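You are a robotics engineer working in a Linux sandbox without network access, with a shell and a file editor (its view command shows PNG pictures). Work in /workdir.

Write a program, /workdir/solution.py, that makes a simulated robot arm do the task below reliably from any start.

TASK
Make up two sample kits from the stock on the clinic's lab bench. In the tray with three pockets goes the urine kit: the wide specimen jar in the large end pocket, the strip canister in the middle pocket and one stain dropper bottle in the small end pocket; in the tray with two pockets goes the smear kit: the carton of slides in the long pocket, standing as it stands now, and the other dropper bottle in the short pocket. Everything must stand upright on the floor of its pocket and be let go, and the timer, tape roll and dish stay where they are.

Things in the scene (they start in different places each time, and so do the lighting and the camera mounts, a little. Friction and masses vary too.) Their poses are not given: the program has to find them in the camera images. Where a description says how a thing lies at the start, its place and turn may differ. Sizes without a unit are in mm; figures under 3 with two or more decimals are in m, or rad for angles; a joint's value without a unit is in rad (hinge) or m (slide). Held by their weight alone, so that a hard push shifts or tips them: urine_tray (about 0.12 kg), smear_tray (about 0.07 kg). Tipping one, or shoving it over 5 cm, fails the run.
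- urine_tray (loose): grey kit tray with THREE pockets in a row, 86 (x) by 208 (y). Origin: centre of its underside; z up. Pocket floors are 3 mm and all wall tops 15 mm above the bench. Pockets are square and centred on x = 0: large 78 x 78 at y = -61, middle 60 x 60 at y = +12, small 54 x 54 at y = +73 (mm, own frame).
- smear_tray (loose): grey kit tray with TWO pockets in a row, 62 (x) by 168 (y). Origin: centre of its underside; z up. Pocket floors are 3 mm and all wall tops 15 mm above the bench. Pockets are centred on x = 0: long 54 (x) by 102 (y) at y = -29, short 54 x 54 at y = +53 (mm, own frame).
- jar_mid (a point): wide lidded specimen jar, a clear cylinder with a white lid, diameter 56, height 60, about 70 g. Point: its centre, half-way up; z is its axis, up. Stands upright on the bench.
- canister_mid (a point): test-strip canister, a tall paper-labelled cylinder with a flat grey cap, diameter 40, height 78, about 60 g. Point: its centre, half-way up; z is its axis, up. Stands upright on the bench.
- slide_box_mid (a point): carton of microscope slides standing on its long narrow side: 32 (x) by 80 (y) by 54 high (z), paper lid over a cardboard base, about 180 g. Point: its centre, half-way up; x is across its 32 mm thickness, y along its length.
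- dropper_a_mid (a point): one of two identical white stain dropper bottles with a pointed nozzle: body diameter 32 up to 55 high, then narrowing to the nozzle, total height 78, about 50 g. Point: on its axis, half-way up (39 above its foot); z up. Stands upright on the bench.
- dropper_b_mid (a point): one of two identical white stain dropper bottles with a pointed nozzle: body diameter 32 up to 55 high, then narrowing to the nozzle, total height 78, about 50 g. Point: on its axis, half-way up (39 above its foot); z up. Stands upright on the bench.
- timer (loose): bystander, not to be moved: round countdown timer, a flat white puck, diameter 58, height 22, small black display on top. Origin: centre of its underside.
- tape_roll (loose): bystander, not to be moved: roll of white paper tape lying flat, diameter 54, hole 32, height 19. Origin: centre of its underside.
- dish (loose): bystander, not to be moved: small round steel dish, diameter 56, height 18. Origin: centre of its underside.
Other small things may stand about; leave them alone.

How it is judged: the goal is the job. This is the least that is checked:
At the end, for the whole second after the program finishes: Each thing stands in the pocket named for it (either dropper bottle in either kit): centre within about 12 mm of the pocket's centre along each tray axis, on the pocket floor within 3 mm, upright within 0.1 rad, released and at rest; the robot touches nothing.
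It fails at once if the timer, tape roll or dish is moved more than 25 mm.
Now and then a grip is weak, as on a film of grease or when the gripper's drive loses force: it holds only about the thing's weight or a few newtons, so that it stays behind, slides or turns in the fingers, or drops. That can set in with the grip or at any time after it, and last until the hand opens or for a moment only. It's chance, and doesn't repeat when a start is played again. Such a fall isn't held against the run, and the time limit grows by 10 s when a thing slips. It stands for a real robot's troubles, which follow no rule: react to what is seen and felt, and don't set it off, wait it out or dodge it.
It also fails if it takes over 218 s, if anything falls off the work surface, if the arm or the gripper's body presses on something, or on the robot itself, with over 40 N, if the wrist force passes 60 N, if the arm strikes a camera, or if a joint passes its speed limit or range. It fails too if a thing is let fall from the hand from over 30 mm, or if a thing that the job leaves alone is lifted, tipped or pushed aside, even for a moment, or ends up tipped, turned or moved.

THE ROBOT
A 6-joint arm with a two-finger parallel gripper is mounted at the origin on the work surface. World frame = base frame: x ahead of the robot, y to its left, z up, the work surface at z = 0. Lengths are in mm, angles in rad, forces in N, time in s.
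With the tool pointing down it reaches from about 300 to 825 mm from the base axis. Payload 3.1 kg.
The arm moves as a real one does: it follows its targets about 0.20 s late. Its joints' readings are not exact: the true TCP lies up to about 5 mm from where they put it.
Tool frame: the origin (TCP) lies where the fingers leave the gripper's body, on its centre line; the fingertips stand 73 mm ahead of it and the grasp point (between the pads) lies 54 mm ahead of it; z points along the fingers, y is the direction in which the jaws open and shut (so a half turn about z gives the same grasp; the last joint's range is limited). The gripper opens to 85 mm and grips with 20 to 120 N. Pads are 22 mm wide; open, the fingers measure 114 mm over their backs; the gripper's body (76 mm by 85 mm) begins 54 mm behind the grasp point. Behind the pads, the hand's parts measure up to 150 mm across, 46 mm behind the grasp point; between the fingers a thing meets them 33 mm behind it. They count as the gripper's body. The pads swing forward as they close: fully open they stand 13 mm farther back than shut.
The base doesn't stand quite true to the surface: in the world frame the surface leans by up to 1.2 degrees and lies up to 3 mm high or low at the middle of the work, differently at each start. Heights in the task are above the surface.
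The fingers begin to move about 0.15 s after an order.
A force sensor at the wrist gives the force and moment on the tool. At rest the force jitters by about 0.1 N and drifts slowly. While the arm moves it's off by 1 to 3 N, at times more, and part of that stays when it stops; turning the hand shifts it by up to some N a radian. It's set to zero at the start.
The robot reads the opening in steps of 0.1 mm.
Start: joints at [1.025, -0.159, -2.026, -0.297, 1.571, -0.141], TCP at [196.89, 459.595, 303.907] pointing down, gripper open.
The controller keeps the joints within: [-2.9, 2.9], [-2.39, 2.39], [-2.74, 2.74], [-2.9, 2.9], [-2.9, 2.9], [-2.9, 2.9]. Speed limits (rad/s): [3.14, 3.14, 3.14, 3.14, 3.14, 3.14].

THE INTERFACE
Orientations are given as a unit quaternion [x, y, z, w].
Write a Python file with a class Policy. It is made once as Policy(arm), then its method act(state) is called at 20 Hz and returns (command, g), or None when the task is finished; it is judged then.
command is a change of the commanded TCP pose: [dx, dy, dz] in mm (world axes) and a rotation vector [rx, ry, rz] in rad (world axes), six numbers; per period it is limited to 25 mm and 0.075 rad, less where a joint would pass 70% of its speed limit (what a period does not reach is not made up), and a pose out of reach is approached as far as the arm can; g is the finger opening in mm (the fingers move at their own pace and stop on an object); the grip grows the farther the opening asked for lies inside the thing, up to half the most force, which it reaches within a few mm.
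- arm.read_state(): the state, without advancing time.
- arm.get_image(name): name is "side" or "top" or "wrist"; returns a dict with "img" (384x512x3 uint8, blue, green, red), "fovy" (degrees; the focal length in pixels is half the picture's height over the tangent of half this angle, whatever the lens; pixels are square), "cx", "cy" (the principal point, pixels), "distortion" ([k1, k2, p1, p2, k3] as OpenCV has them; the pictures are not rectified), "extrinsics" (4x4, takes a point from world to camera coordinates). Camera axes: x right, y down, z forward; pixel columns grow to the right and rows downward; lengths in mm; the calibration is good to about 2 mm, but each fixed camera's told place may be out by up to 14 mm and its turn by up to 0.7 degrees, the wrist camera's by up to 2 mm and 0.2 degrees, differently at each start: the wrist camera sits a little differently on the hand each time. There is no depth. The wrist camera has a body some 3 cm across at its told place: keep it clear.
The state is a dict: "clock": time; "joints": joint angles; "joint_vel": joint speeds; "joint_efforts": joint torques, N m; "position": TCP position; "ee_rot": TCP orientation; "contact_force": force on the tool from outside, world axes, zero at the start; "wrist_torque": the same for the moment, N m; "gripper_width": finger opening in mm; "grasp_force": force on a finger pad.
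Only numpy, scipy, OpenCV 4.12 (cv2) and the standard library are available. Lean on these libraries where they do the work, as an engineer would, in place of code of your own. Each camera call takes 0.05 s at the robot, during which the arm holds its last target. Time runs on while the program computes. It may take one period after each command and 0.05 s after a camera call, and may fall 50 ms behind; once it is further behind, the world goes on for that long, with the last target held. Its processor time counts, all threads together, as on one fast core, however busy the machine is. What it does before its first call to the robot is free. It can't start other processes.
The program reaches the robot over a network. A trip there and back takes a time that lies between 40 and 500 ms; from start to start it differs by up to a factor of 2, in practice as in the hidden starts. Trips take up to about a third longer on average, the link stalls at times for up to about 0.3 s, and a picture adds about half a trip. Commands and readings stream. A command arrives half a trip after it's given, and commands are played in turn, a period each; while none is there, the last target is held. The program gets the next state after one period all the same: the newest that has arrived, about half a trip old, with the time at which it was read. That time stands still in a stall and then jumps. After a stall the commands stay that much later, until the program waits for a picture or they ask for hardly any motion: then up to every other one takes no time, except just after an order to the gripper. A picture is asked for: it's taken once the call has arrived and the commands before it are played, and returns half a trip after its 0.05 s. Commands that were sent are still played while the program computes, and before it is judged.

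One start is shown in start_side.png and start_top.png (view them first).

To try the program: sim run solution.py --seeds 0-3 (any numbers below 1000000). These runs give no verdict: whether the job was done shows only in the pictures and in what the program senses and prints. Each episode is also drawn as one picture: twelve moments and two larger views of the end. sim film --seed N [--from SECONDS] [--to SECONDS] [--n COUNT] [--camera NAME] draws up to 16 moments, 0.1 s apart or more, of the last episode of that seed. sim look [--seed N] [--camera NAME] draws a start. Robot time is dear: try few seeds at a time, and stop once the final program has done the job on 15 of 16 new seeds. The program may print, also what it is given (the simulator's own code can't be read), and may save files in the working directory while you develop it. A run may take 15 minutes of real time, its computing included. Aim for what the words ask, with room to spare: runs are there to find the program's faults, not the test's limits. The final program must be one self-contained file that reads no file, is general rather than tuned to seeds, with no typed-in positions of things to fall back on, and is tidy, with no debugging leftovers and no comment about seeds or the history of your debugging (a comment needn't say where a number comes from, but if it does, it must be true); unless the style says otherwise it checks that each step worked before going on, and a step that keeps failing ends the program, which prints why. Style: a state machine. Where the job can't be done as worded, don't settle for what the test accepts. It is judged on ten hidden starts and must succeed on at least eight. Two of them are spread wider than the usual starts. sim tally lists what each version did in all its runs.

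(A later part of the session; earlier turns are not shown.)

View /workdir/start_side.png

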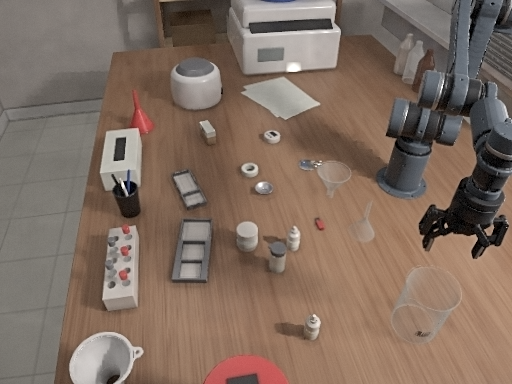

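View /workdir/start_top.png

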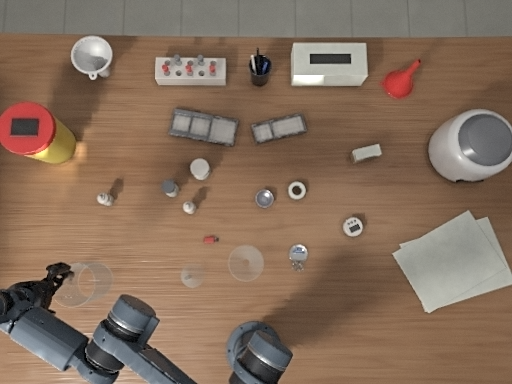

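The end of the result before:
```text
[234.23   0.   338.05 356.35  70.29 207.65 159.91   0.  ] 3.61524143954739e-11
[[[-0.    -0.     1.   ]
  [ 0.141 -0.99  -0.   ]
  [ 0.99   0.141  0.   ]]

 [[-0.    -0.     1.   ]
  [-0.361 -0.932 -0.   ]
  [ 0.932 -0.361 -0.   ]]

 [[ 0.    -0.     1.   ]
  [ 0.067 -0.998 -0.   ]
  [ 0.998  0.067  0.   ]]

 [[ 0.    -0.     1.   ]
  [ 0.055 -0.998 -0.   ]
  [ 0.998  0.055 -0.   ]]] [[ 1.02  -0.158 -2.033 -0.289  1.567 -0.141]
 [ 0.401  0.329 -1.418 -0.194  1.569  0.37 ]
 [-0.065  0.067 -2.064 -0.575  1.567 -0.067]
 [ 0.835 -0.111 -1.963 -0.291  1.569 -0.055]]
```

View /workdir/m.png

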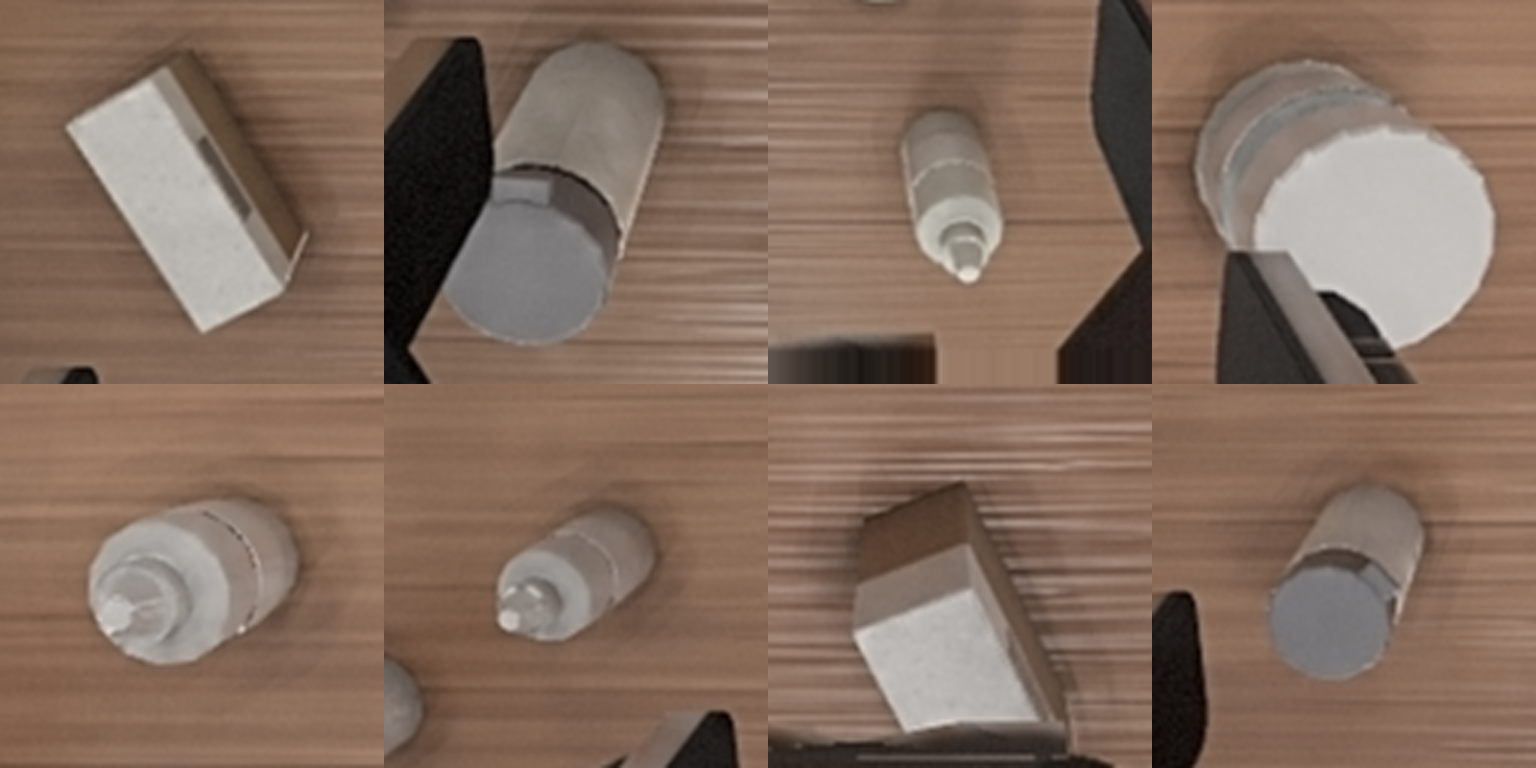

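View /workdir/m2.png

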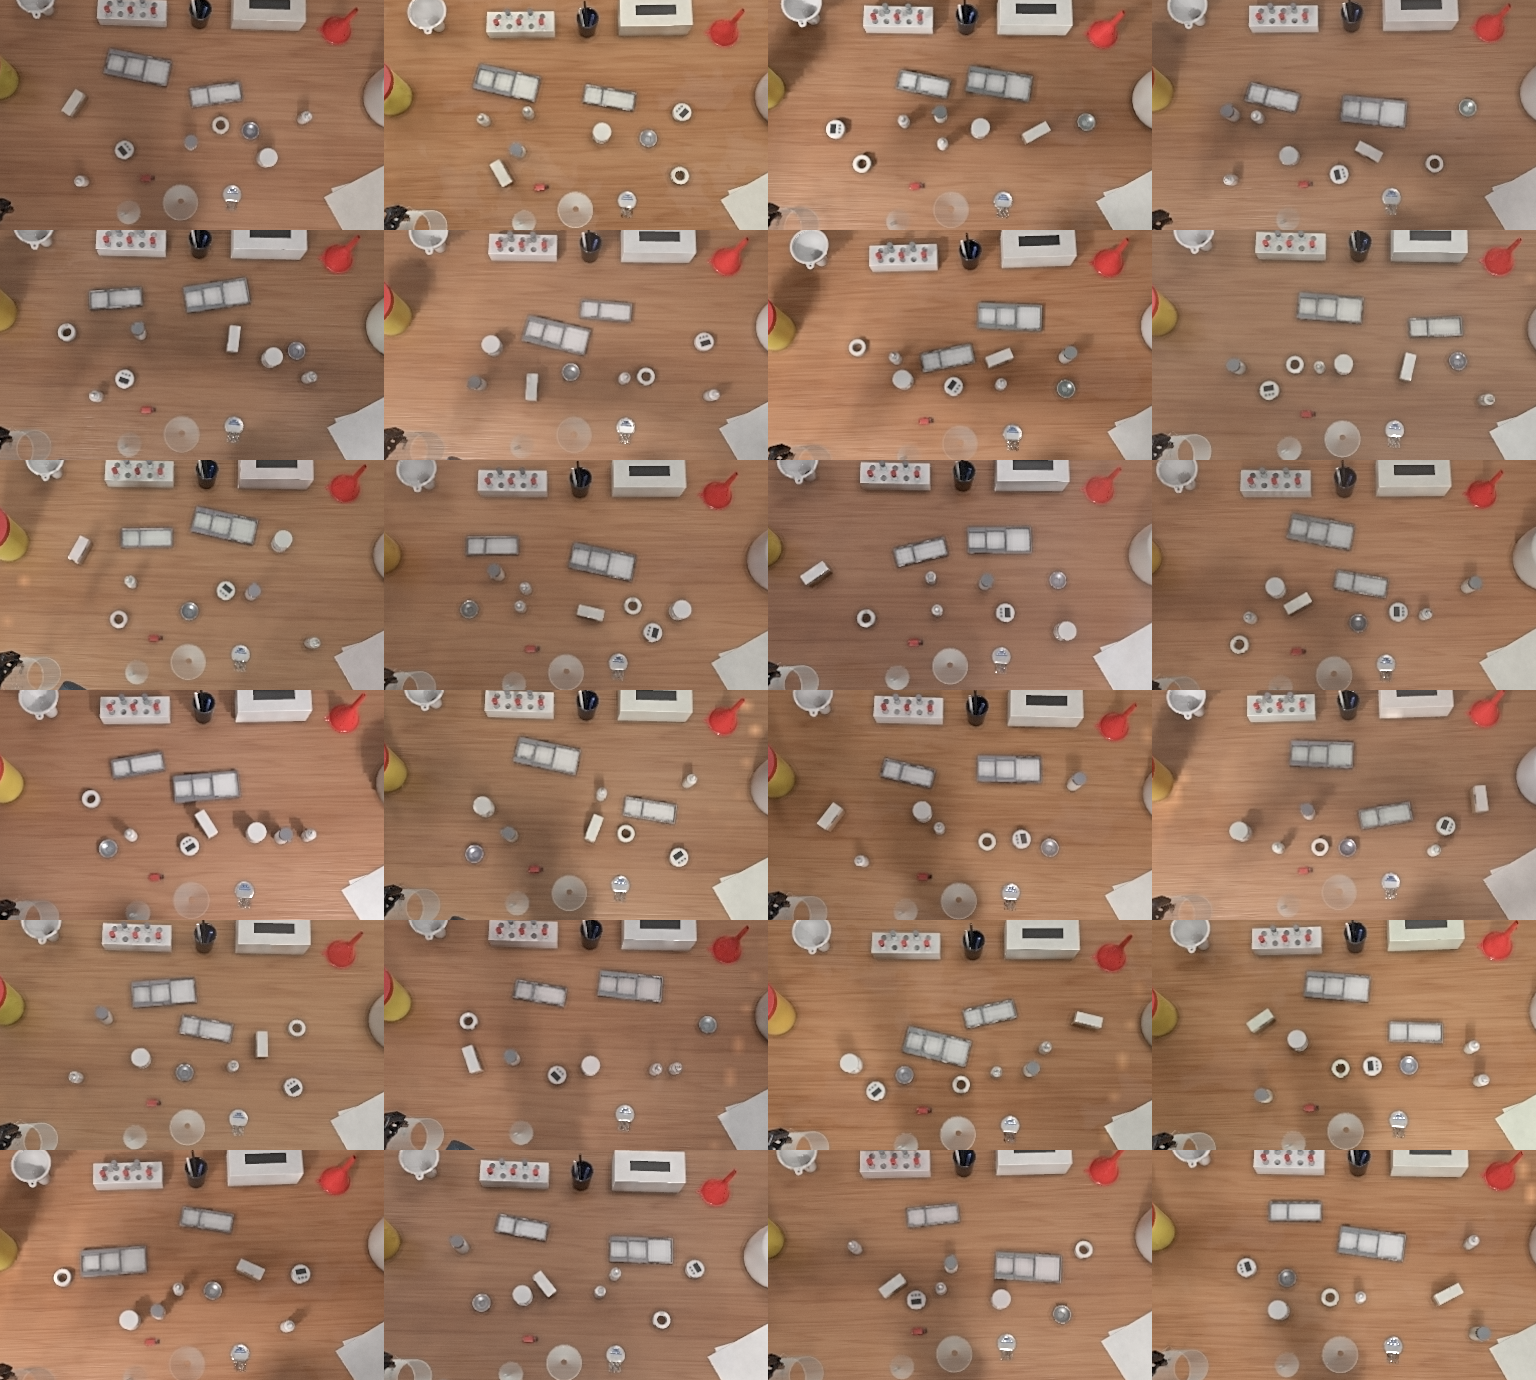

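```bash
cd /workdir; cat > vision.py <<'E'
from dataclasses import dataclass, field, replace

import cv2
import numpy as np
from scipy import ndimage
from scipy.optimize import least_squares, linear_sum_assignment
from scipy.spatial.transform import Rotation

cv2.setNumThreads(1)
UP = np.array([0.0, 0.0, 1.0])


# ---------------------------------------------------------------- shapes

def lathe(*profile):
    """Points on a solid of revolution, from (radius, height) pairs."""
    a = np.linspace(0, 2 * np.pi, 24, endpoint=False)
    return np.vstack([np.c_[r * np.cos(a), r * np.sin(a), np.full_like(a, z)] for r, z in profile])


def block(x, y, z):
    """Corners of a box, from its (low, high) range on each axis."""
    return np.array([[a, b, c] for a in x for b in y for c in z], float)


@dataclass(frozen=True, eq=False)
class Kind:
    """A kind of thing. Its own frame has the origin at the centre of its foot, z up."""
    name: str
    width: float
    length: float
    height: float
    parts: tuple            # convex solids that make up what looks grey or white
    face: np.ndarray = None  # flat top, whose rim shows as an edge
    round: bool = True


def cylinder(name, diameter, height):
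    r = diameter / 2
    return Kind(name, diameter, diameter, height, (lathe((r, 0), (r, height)),), lathe((r, height)))


def cuboid(name, width, length, height, grey_from=0):
    x, y = (-width / 2, width / 2), (-length / 2, length / 2)
    return Kind(name, width, length, height, (block(x, y, (grey_from, height)),), block(x, y, (height,)), False)


JAR = cylinder("jar", 56, 60)
CANISTER = cylinder("canister", 40, 78)
DROPPER = Kind("dropper", 32, 32, 78, (lathe((16, 0), (16, 50), (9, 57)), lathe((8, 55), (8, 64), (2.5, 78))))
CARTON = cuboid("carton", 32, 80, 54, grey_from=37)
URINE_TRAY = cuboid("urine tray", 86, 208, 15)
SMEAR_TRAY = cuboid("smear tray", 62, 168, 15)
TIMER = cylinder("timer", 58, 22)
TAPE = cylinder("tape roll", 54, 19)
DISH = Kind("dish", 56, 56, 18, (lathe((14, 0), (28, 18)),), lathe((28, 18)))
LOOSE = (JAR, CANISTER, DROPPER, DROPPER, CARTON, TIMER, TAPE, DISH)
DIVIDERS = {URINE_TRAY: (-20, 44), SMEAR_TRAY: (24,)}


def turn(yaw):
    return Rotation.from_euler("z", yaw).as_matrix()


@dataclass(eq=False)
class Thing:
    kind: Kind
    pos: np.ndarray
    rot: np.ndarray = field(default_factory=lambda: np.eye(3))
    score: float = 0.0

    def world(self, points):
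        return np.asarray(points, float) @ self.rot.T + self.pos

    @property
    def centre(self):
        return self.world([0, 0, self.kind.height / 2])

    @property
    def yaw(self):
        return np.arctan2(self.rot[1, 0], self.rot[0, 0])

    def nudged(self, step):
        """A copy shifted by step[:3] and turned about its centre by the rotation vector step[3:]."""
        rot = cv2.Rodrigues(np.asarray(step[3:], float))[0] @ self.rot
        return replace(self, rot=rot, pos=self.centre + step[:3] - rot[:, 2] * self.kind.height / 2)


# ---------------------------------------------------------------- vision

def sample(image, uv):
    flat = uv.reshape(-1, uv.shape[-2], 2).astype(np.float32)
    out = cv2.remap(image, flat, None, cv2.INTER_LINEAR)
    return out.reshape(uv.shape[:-1] + image.shape[2:])


class View:
    """A rectified picture with its camera, and how grey (unlike the wooden bench) each pixel is."""

    def __init__(self, shot):
        h, w = shot["img"].shape[:2]
        f = h / 2 / np.tan(np.radians(shot["fovy"]) / 2)
        self.K = np.array([[f, 0, shot["cx"]], [0, f, shot["cy"]], [0, 0, 1]])
        self.E = np.array(shot["extrinsics"], float)
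        grid = cv2.initUndistortRectifyMap(self.K, np.asarray(shot["distortion"], float), None, self.K, (w, h), cv2.CV_32FC1)
        self.img = cv2.remap(shot["img"], *grid, cv2.INTER_LINEAR, borderMode=cv2.BORDER_REPLICATE)
        self.valid = np.zeros((h, w), np.uint8)
        self.valid[4:-4, 4:-4] = 1
        self.valid[(grid[0] < 3) | (grid[0] > w - 4) | (grid[1] < 3) | (grid[1] > h - 4)] = 0
        blue, green, red = cv2.split(cv2.GaussianBlur(self.img.astype(np.float32), (0, 0), 0.7))
        warmth = (red - blue) / (red + blue + 10)
        self.wood = float(np.percentile(warmth[::4, ::4], 65))
        self.warmth = warmth / self.wood
        self.grey = np.clip(1 - self.warmth, 0, 0.9) / 0.9
        self.light = np.log((red + green + blue) / 3 + 10)
        self.slopes = cv2.merge([cv2.Sobel(cv2.GaussianBlur(a, (0, 0), 0.8), cv2.CV_32F, dx, 1 - dx, scale=1 / 8)
                                 for a in (self.grey, self.light) for dx in (1, 0)])

    @property
    def eye(self):
        return -self.E[:3, :3].T @ self.E[:3, 3]

    def project(self, points):
        p = points @ (self.K @ self.E[:3, :3]).T + self.K @ self.E[:3, 3]
        return p[..., :2] / np.maximum(p[..., 2:], 1.0)

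    def at_height(self, uv, z):
        ray = np.insert(np.asarray(uv, float), 2, 1, axis=-1) @ np.linalg.inv(self.K).T @ self.E[:3, :3]
        return self.eye + ray * ((z - self.eye[2]) / ray[..., 2:])

    def paint(self, mask, points, value):
        cv2.fillConvexPoly(mask, cv2.convexHull(np.rint(self.project(points)).astype(np.int32)), value)

    def edges(self, uv, normal):
        """Evidence for an outline at uv: greyness ends there, or brightness changes next to something grey."""
        s = sample(self.slopes, uv)
        fade = -(s[..., 0] * normal[..., 0] + s[..., 1] * normal[..., 1])
        step = np.abs(s[..., 2] * normal[..., 0] + s[..., 3] * normal[..., 1])
        inside = np.clip(2.5 * sample(self.grey, uv - 3 * normal) - 0.4, 0, 1)
        return (np.maximum(fade, 0) + step) * inside


def outline(thing, view, spacing=4.0):
    """Points on the thing's outline in a view (own frame), and their outward normals in the picture."""
    solids = list(thing.kind.parts)
    if thing.kind.face is not None and (view.eye - thing.world([0, 0, thing.kind.height])) @ thing.rot[:, 2] > 0:
        solids.append(thing.kind.face)
    points, normals, hulls, owner = [], [], [], []
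    for k, solid in enumerate(solids):
        uv = view.project(thing.world(solid)).astype(np.float32)
        order = cv2.convexHull(uv, returnPoints=False).ravel()
        order = np.r_[order, order[0]]
        side = np.diff(uv[order], axis=0)
        size = np.maximum(np.linalg.norm(side, axis=1), 1e-6)
        ends = np.r_[0, np.cumsum(size)]
        count = int(np.clip(ends[-1] / spacing, 8, 120))
        s = (np.arange(count) + 0.5) * ends[-1] / count
        i = np.searchsorted(ends, s) - 1
        t = ((s - ends[i]) / size[i])[:, None]
        points.append(solid[order[i]] * (1 - t) + solid[order[i + 1]] * t)
        normals.append(np.c_[side[i, 1], -side[i, 0]] / size[i, None])
        hulls.append(uv[order[:-1]])
        owner.append(np.full(count, k))
    points, normals, owner = np.vstack(points), np.vstack(normals), np.concatenate(owner)
    uv = view.project(thing.world(points))
    keep = sample(view.valid, uv)[...] > 0
    for k in range(len(thing.kind.parts)):
        depth = np.array([cv2.pointPolygonTest(hulls[k], p, True) for p in uv.tolist()])
        keep &= np.where(owner == len(thing.kind.parts), depth > 3, (owner == k) | (depth < 0))
    return points[keep], normals[keep], keep.sum() / max(1, (owner < len(thing.kind.parts)).sum())


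def match(thing, views, shifts=np.zeros((1, 3)), spacing=4.0):
    """How much of the thing's outline shows in the views (0 to 1), for each of several shifts of it."""
    total, weight = np.zeros(len(shifts)), 0.3
    for view in views:
        points, normals, share = outline(thing, view, spacing)
        if share > 0.3:
            uv = view.project(thing.world(points) + shifts[:, None])
            total += min(share, 1) * np.tanh(view.edges(uv, normals) / 0.1).mean(axis=1)
            weight += min(share, 1)
    return total / max(weight - 0.3, 0.6)


def search(guesses, views, reach, step=3.0):
    """The best of the guesses, each tried on a level grid around its place."""
    a = np.arange(-reach, reach + 0.1, step)
    shifts = np.array([[x, y, 0] for x in a for y in a])
    found = []
    for guess in guesses:
        scores = match(guess, views, shifts, 7.0)
        found.append(replace(guess, pos=guess.pos + shifts[scores.argmax()], score=scores.max()))
    return max(found, key=lambda t: t.score)


def refine(thing, views, freedom, spans=(6, 4, 2.5)):
    """Pull the outline onto the nearest edges. freedom has one expected error (6-vector) per row."""
    freedom = np.asarray(freedom, float)
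    x = np.zeros(len(freedom))
    for span in spans:
        now, offsets, pairs = thing.nudged(x @ freedom), np.arange(-span, span + 0.1, 0.5), []
        for view in views:
            points, normals, share = outline(now, view)
            if share < 0.3:
                continue
            uv = view.project(now.world(points))
            e = view.edges(uv + offsets[:, None, None] * normals, normals)
            peak = np.maximum(e - 0.7 * e.max(axis=0), 0) + 1e-9
            peak *= np.abs(offsets[:, None] - offsets[e.argmax(axis=0)]) <= 1.5
            target = uv + (offsets @ peak / peak.sum(axis=0))[:, None] * normals
            pairs.append((view, points, normals, target, np.tanh(e.max(axis=0) / 0.1)))

        def misfit(x):
            moved = thing.nudged(x @ freedom)
            return np.concatenate([x] + [w * ((v.project(moved.world(p)) - t) * n).sum(axis=1) for v, p, n, t, w in pairs])

        x = least_squares(misfit, x, loss="cauchy", f_scale=span / 4, max_nfev=6).x
    best = thing.nudged(x @ freedom)
    return replace(best, score=float(match(best, views)[0]))


def standing(kind, z_error):
    """Freedom of a thing that stands on a level surface."""
    rows = np.diag([10, 10, z_error, 0, 0, 0.2])
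    return rows[[0, 1, 2] if kind.round else [0, 1, 2, 5]]


MAP_STEP = 3.0
MAP_XY = np.stack(np.meshgrid(np.arange(150, 960, MAP_STEP), np.arange(-720, 720, MAP_STEP), indexing="ij"), axis=-1)
MAP_RADIUS = np.linalg.norm(MAP_XY, axis=-1)


def ground_map(view, image, z):
    """A picture laid out on the plane at height z, on the grid MAP_XY."""
    return sample(image, view.project(np.insert(MAP_XY, 2, z, axis=-1)))


def rough_trays(top):
    """Both trays as the top camera places them; which end is which stays open."""
    grey = ground_map(top, top.grey, 12)
    offsets = np.stack(np.meshgrid(*[np.arange(-42, 43) * MAP_STEP] * 2, indexing="ij"), axis=-1)
    allowed, trays = (MAP_RADIUS > 330) & (MAP_RADIUS < 800), []
    for kind in DIVIDERS:
        best = None
        for yaw in np.arange(-np.pi / 2, np.pi / 2, np.pi / 24):
            out = (np.abs(offsets @ turn(yaw)[:2, :2]) - [kind.width / 2, kind.length / 2]).max(axis=-1)
            body, rim = out < 0, (out > 3) & (out < 15)
            fit = cv2.filter2D(grey, -1, (body / body.sum() - rim / rim.sum()).astype(np.float32)) * allowed
            if best is None or fit.max() > best.score:
                best = Thing(kind, np.r_[MAP_XY.reshape(-1, 2)[fit.argmax()], 0], turn(yaw), fit.max())
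        trays.append(refine(best, [top], standing(kind, 0.01)))
        allowed &= np.linalg.norm(MAP_XY - best.pos[:2], axis=-1) > 60
    return trays


def rough_spots(top, known):
    """Pixels of the top picture where a small grey or white thing stands within reach."""
    grey = top.grey.copy()
    for thing in known:
        for part in thing.kind.parts:
            top.paint(grey, thing.world(part * [1.06, 1.03, 1]), 0)
    solid = ndimage.binary_fill_holes(ground_map(top, grey, 30) > 0.45).astype(np.float32)
    blob = cv2.GaussianBlur(solid, (0, 0), 14 / MAP_STEP) - cv2.GaussianBlur(solid, (0, 0), 40 / MAP_STEP)
    labels, _ = ndimage.label(solid)
    small = np.bincount(labels.ravel())[labels] * MAP_STEP ** 2 < 15000
    peaks = (blob == ndimage.maximum_filter(blob, 11)) & (blob > 0.15) & small & (MAP_RADIUS > 300) & (MAP_RADIUS < 825)
    return top.project(np.insert(MAP_XY[peaks], 2, 30, axis=-1))


def orient_tray(tray, views):
    """The tray, turned end for end if its dark dividers lie the other way round."""
    marks = np.array([[x, y, 15] for y in DIVIDERS[tray.kind] for x in range(-18, 19, 3)], float)
    options = [tray, replace(tray, rot=tray.rot @ turn(np.pi))]
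    darker = 0.0
    for view in views:
        a, b = (view.project(t.world(marks)) for t in options)
        darker += ((sample(view.light, b) - sample(view.light, a)) * sample(view.valid, a) * sample(view.valid, b)).sum()
    return options[0 if darker > 0 else 1]


def top_looks(thing, views):
    """Mean brightness (against the picture's median) and spread of brightness over a thing's top."""
    kind = thing.kind
    points = lathe(*[(r * kind.width, kind.height) for r in (0.08, 0.2, 0.33)])
    looks = []
    for view in views:
        uv = view.project(thing.world(points))
        if sample(view.valid, uv).all():
            light = sample(view.light, uv)
            looks.append((light.mean() - np.median(view.light[::8, ::8]), light.std(), sample(view.grey, uv).mean()))
    return np.mean(looks, axis=0) if looks else np.zeros(3)
E
cat > t3.py <<'E'
from vision import *
import pickle,glob,time
np.set_printoptions(precision=2,suppress=True,linewidth=200)
def hand(w):
    P=[]
    for s in (1,-1):
        P+= [block((-14,14),(s*(w/2-2),s*(w/2+16)),(20,64)),block((-22,22),(s*12,s*77),(-20,12)),block((-17,17),(s*(w/2-3),s*(w/2+24)),(0,30))]
    return P+[block((-40,40),(-45,45),(-30,-8))]
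def draw(v,things):
    im=v.img.copy(); im[v.valid==0]//=2; im[v.valid==0,0]=120
    im=cv2.resize(im,None,fx=2,fy=2,interpolation=cv2.INTER_CUBIC)
    for t in things:
        p,n,s=outline(t,v)
        for u in v.project(t.world(p)): cv2.circle(im,tuple(np.rint(u*2+.5).astype(int)),1,(0,255,0),-1)
    return im
for k,f in enumerate(sorted(glob.glob('data/p_*'))):
    rec,log=pickle.load(open(f,'rb'))
    t0=time.time()
    top=View(rec[0]); V=[]
    for r in rec[2:]:
        v=View(r); V.append(v)
        for b in hand(85): v.paint(v.valid,Rotation.from_quat(r['st']['ee_rot']).apply(b)+r['st']['position'],0)
    t1=time.time()
    rough=rough_trays(top); spots=rough_spots(top,rough);t2=time.time()
    trays=[orient_tray(refine(search([t],V,30),V,standing(t.kind,10)),V) for t in rough]
    off=np.mean([a.pos-b.pos for a,b in zip(trays,rough)],axis=0)
    for t in trays: print(t.kind.name,t.pos,t.yaw,t.score,[refine(t,[v],standing(t.kind,10)).pos for v in V if outline(t,v)[2]>.8])
    print(off)
    things=list(trays)
    for s in spots:
        c=[]
        for kind in dict.fromkeys(LOOSE):
            p=top.at_height(s,kind.height*(.9 if kind is CARTON else .55))*[1,1,0]+off
            g=[Thing(kind,p,turn(y)) for y in ([0] if kind.round else np.arange(0,np.pi,np.pi/12))]
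            c.append(refine(search(g,V,12),V,standing(kind,3)))
        b=max(c,key=lambda t:t.score);things.append(b)
        print(np.array([t.score for t in c]),b.kind.name,b.pos,(b.pos-top.at_height(s,b.kind.height*.55)-off)[:2],top_looks(b,V),top_looks(b,[top]))
    print('time',t1-t0,t2-t1,time.time()-t2)
    cv2.imwrite(f'm{k}.png',np.vstack([np.hstack([draw(V[0],things),draw(V[3],things)]),np.hstack([draw(V[4],things),draw(V[6],things)])]))
E
OMP_NUM_THREADS=1 python3 t3.py
```

View /workdir/m1.png

```text
urine tray [ 702.87 -117.86   -0.57] 0.03920266586867545 0.8986986924501046 [array([ 702.71, -117.77,   -1.08])]
smear tray [521.27 218.16  -1.24] -0.17111972019905342 0.9371774300877035 [array([517.41, 216.83,  -6.14]), array([521.8 , 218.35,  -1.07]), array([520.76, 217.63,  -2.44])]
[-7.78  8.65 -0.91]
[0. 0. 0. 0. 0. 0. 0.] jar [130.52 337.8   -0.91] [-12. -12.] [0. 0. 0.] [-0.09  0.03  1.  ]
[0. 0. 0. 0. 0. 0. 0.] jar [ 256.2  -143.96   -0.91] [-12. -12.] [0. 0. 0.] [0.23 0.17 0.76]
[0. 0. 0. 0. 0. 0. 0.] jar [ 339.99 -266.65   -0.91] [-12. -12.] [0. 0. 0.] [0.4  0.22 0.77]
[0. 0. 0. 0. 0. 0. 0.] jar [ 384.87 -395.32   -0.91] [-12. -12.] [0. 0. 0.] [0.15 0.21 0.33]
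[0. 0. 0. 0. 0. 0. 0.] jar [399.83 164.25  -0.91] [-12. -12.] [0. 0. 0.] [-0.07  0.08  0.8 ]
[0. 0. 0. 0. 0. 0. 0.] jar [432.75 292.92  -0.91] [-12. -12.] [0. 0. 0.] [-0.05  0.17  0.36]
[0. 0. 0. 0. 0. 0. 0.] jar [435.74  77.5   -0.91] [-12.   0.] [0. 0. 0.] [-0.01  0.15  0.56]
[0.63 0.   0.   0.34 0.77 0.96 0.81] tape roll [468.48 -72.33  -1.71] [1.88 1.52] [0. 0. 0.] [-0.01  0.35  0.55]
[0.64 0.52 0.61 0.53 0.82 0.95 0.98] dish [ 504.8  -350.83   -1.83] [1.48 6.85] [0.04 0.37 0.98] [0.17 0.33 0.89]
[0.37 0.3  0.59 0.96 0.46 0.5  0.65] carton [557.42 417.15   1.92] [ -7.88 -14.61] [0.5  0.01 1.  ] [0.46 0.08 0.96]
time 0.07443928718566895 0.3878145217895508 1.2383167743682861
urine tray [683.46  45.81  -5.26] -0.21019582338233744 0.9022815098001071 [array([683.09,  45.95,  -4.36])]
smear tray [ 649.35 -267.26   -3.27] -0.16607743956653098 0.9802303164711991 [array([ 648.03, -270.15,   -7.46]), array([ 649.67, -267.2 ,   -2.89])]
[ 6.34  0.65 -4.27]
[0. 0. 0. 0. 0. 0. 0.] jar [144.67 365.71  -4.27] [-12. -12.] [0. 0. 0.] [-0.29  0.06  0.94]
[0. 0. 0. 0. 0. 0. 0.] jar [402.01 180.18  -4.27] [-12. -12.] [0. 0. 0.] [0.32 0.23 0.88]
[0. 0. 0. 0. 0. 0. 0.] jar [ 413.98 -154.96   -4.27] [-12. -12.] [0. 0. 0.] [-0.02  0.08  0.8 ]
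[0.   0.   0.   0.   0.55 0.   0.  ] timer [443.33  81.13  -4.22] [-6.5  -7.71] [0. 0. 0.] [0.06 0.35 0.97]
[0.5  0.   0.   0.39 0.71 0.9  0.72] tape roll [468.21 -48.66   0.01] [-0.15 -3.41] [0. 0. 0.] [-0.14  0.36  0.49]
[0. 0. 0. 0. 0. 0. 0.] jar [ 461.85 -469.15   -4.27] [-12. -12.] [0. 0. 0.] [0.22 0.17 0.44]
[0.89 0.53 0.44 0.39 0.75 0.7  0.67] jar [ 504.39 -305.21   -1.75] [ 3.61 -0.67] [0. 0. 0.] [0.46 0.08 0.94]
[0.42 0.87 0.75 0.59 0.34 0.35 0.39] canister [505.5  394.75  -7.81] [-8.29 -0.6 ] [0. 0. 0.] [0.   0.02 0.98]
[0.25 0.31 0.94 0.27 0.22 0.26 0.27] dropper [569.45 291.23  -1.11] [-0.71 -0.28] [0.16 0.2  0.58] [0.13 0.08 0.54]
time 0.05403733253479004 0.340970516204834 1.2306249141693115
urine tray [643.71 148.29  -2.34] -0.20699749526105213 0.9663853216055243 [array([642.59, 146.12,  -0.52]), array([644.17, 148.62,  -1.47])]
smear tray [ 536.58 -212.55   -5.27] -0.2126753674248441 0.936829830004164 [array([ 532.47, -213.86,  -12.59]), array([ 538.59, -212.28,   -5.12]), array([ 535.97, -211.88,   -8.19])]
[-21.32  -3.28  -3.8 ]
[0. 0. 0. 0. 0. 0. 0.] jar [117.   331.88  -3.8 ] [-12. -12.] [0. 0. 0.] [-0.33  0.1   1.  ]
[0. 0. 0. 0. 0. 0. 0.] jar [117.   370.78  -3.8 ] [-12. -12.] [0. 0. 0.] [-0.17  0.24  1.  ]
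[0. 0. 0. 0. 0. 0. 0.] jar [215.74 568.27  -3.8 ] [-12. -12.] [0. 0. 0.] [-0.87  0.37  0.56]
[0. 0. 0. 0. 0. 0. 0.] jar [ 254.64 -146.9    -3.8 ] [-12. -12.] [0. 0. 0.] [-0.07  0.11  0.22]
[0. 0. 0. 0. 0. 0. 0.] jar [329.45 388.73  -3.8 ] [-12. -12.] [0. 0. 0.] [0.14 0.28 0.61]
[0. 0. 0. 0. 0. 0. 0.] jar [ 371.35 -200.77   -3.8 ] [-12. -12.] [0. 0. 0.] [-0.08  0.05  0.02]
[0. 0. 0. 0. 0. 0. 0.] jar [389.3   26.65  -3.8 ] [-12. -12.] [0. 0. 0.] [-0.13  0.09  0.27]
[0. 0. 0. 0. 0. 0. 0.] jar [ 437.18 -128.95   -3.8 ] [-12. -12.] [0. 0. 0.] [-0.14  0.06  0.07]
[0.   0.   0.   0.2  0.26 0.56 0.28] tape roll [444.09 176.93  -9.24] [-14.92   0.53] [0. 0. 0.] [-0.14  0.07  0.03]
[0.69 0.   0.   0.55 0.68 0.89 0.95] dish [468.15 -24.   -17.82] [2.94 0.9 ] [0. 0. 0.] [0.04 0.33 0.57]
[0.64 0.59 0.73 0.67 0.91 0.9  0.97] dish [514.81 396.32  16.43] [ 6.88 -9.  ] [0.1  0.37 1.  ] [0.26 0.27 0.97]
[0.94 0.5  0.53 0.32 0.72 0.61 0.6 ] jar [ 601.05 -375.8    -9.28] [2.25 4.48] [0.5  0.01 1.  ] [0.42 0.19 0.9 ]
time 0.053442955017089844 0.34192991256713867 1.423846960067749
urine tray [ 647.78 -223.03   -4.94] 0.22153049314451723 0.9435648650752573 [array([ 646.77, -223.24,   -7.17]), array([ 648.54, -222.97,   -4.54])]
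smear tray [543.61 197.19  -3.25] -0.04930945815259092 0.9255238700172177 [array([542.95, 196.86,  -4.3 ]), array([537.73, 198.07, -14.47]), array([542.11, 196.44,  -6.53])]
[  6.72 -18.82  -4.1 ]
[0. 0. 0. 0. 0. 0. 0.] jar [145.06 370.2   -4.1 ] [-12. -12.] [0. 0. 0.] [-0.56  0.31  0.85]
[0. 0. 0. 0. 0. 0. 0.] jar [360.5  223.58  -4.1 ] [-12. -12.] [0. 0. 0.] [-0.17  0.19  0.17]
[0. 0. 0. 0. 0. 0. 0.] jar [ 384.44 -201.33   -4.1 ] [-12. -12.] [0. 0. 0.] [-0.15  0.25  0.24]
[0. 0. 0. 0. 0. 0. 0.] jar [408.38  44.04  -4.1 ] [-12. -12.] [0. 0. 0.] [-0.09  0.27  0.38]
[0. 0. 0. 0. 0. 0. 0.] jar [432.32 370.2   -4.1 ] [-12. -12.] [0. 0. 0.] [-0.03  0.16  0.57]
[0.22 0.3  0.59 0.4  0.21 0.24 0.29] dropper [484.06 -21.75  -2.92] [-0.47 -0.19] [0. 0. 0.] [-0.05  0.11  0.24]
[0.78 0.52 0.53 0.36 0.73 0.67 0.65] jar [ 494.66 -197.07    1.  ] [-3.52  1.24] [0. 0. 0.] [0.3  0.26 0.76]
[0.44 0.37 0.56 0.31 0.64 0.92 0.89] tape roll [ 565.88 -347.81   -6.02] [-0.42  0.77] [-0.08  0.4   0.57] [0.16 0.32 0.66]
[0.28 0.29 0.52 0.97 0.32 0.34 0.3 ] carton [655.47 278.36  -6.82] [3.65 6.11] [0.47 0.01 1.  ] [0.17 0.31 0.65]
time 0.04127359390258789 0.335299015045166 1.274980068206787
```

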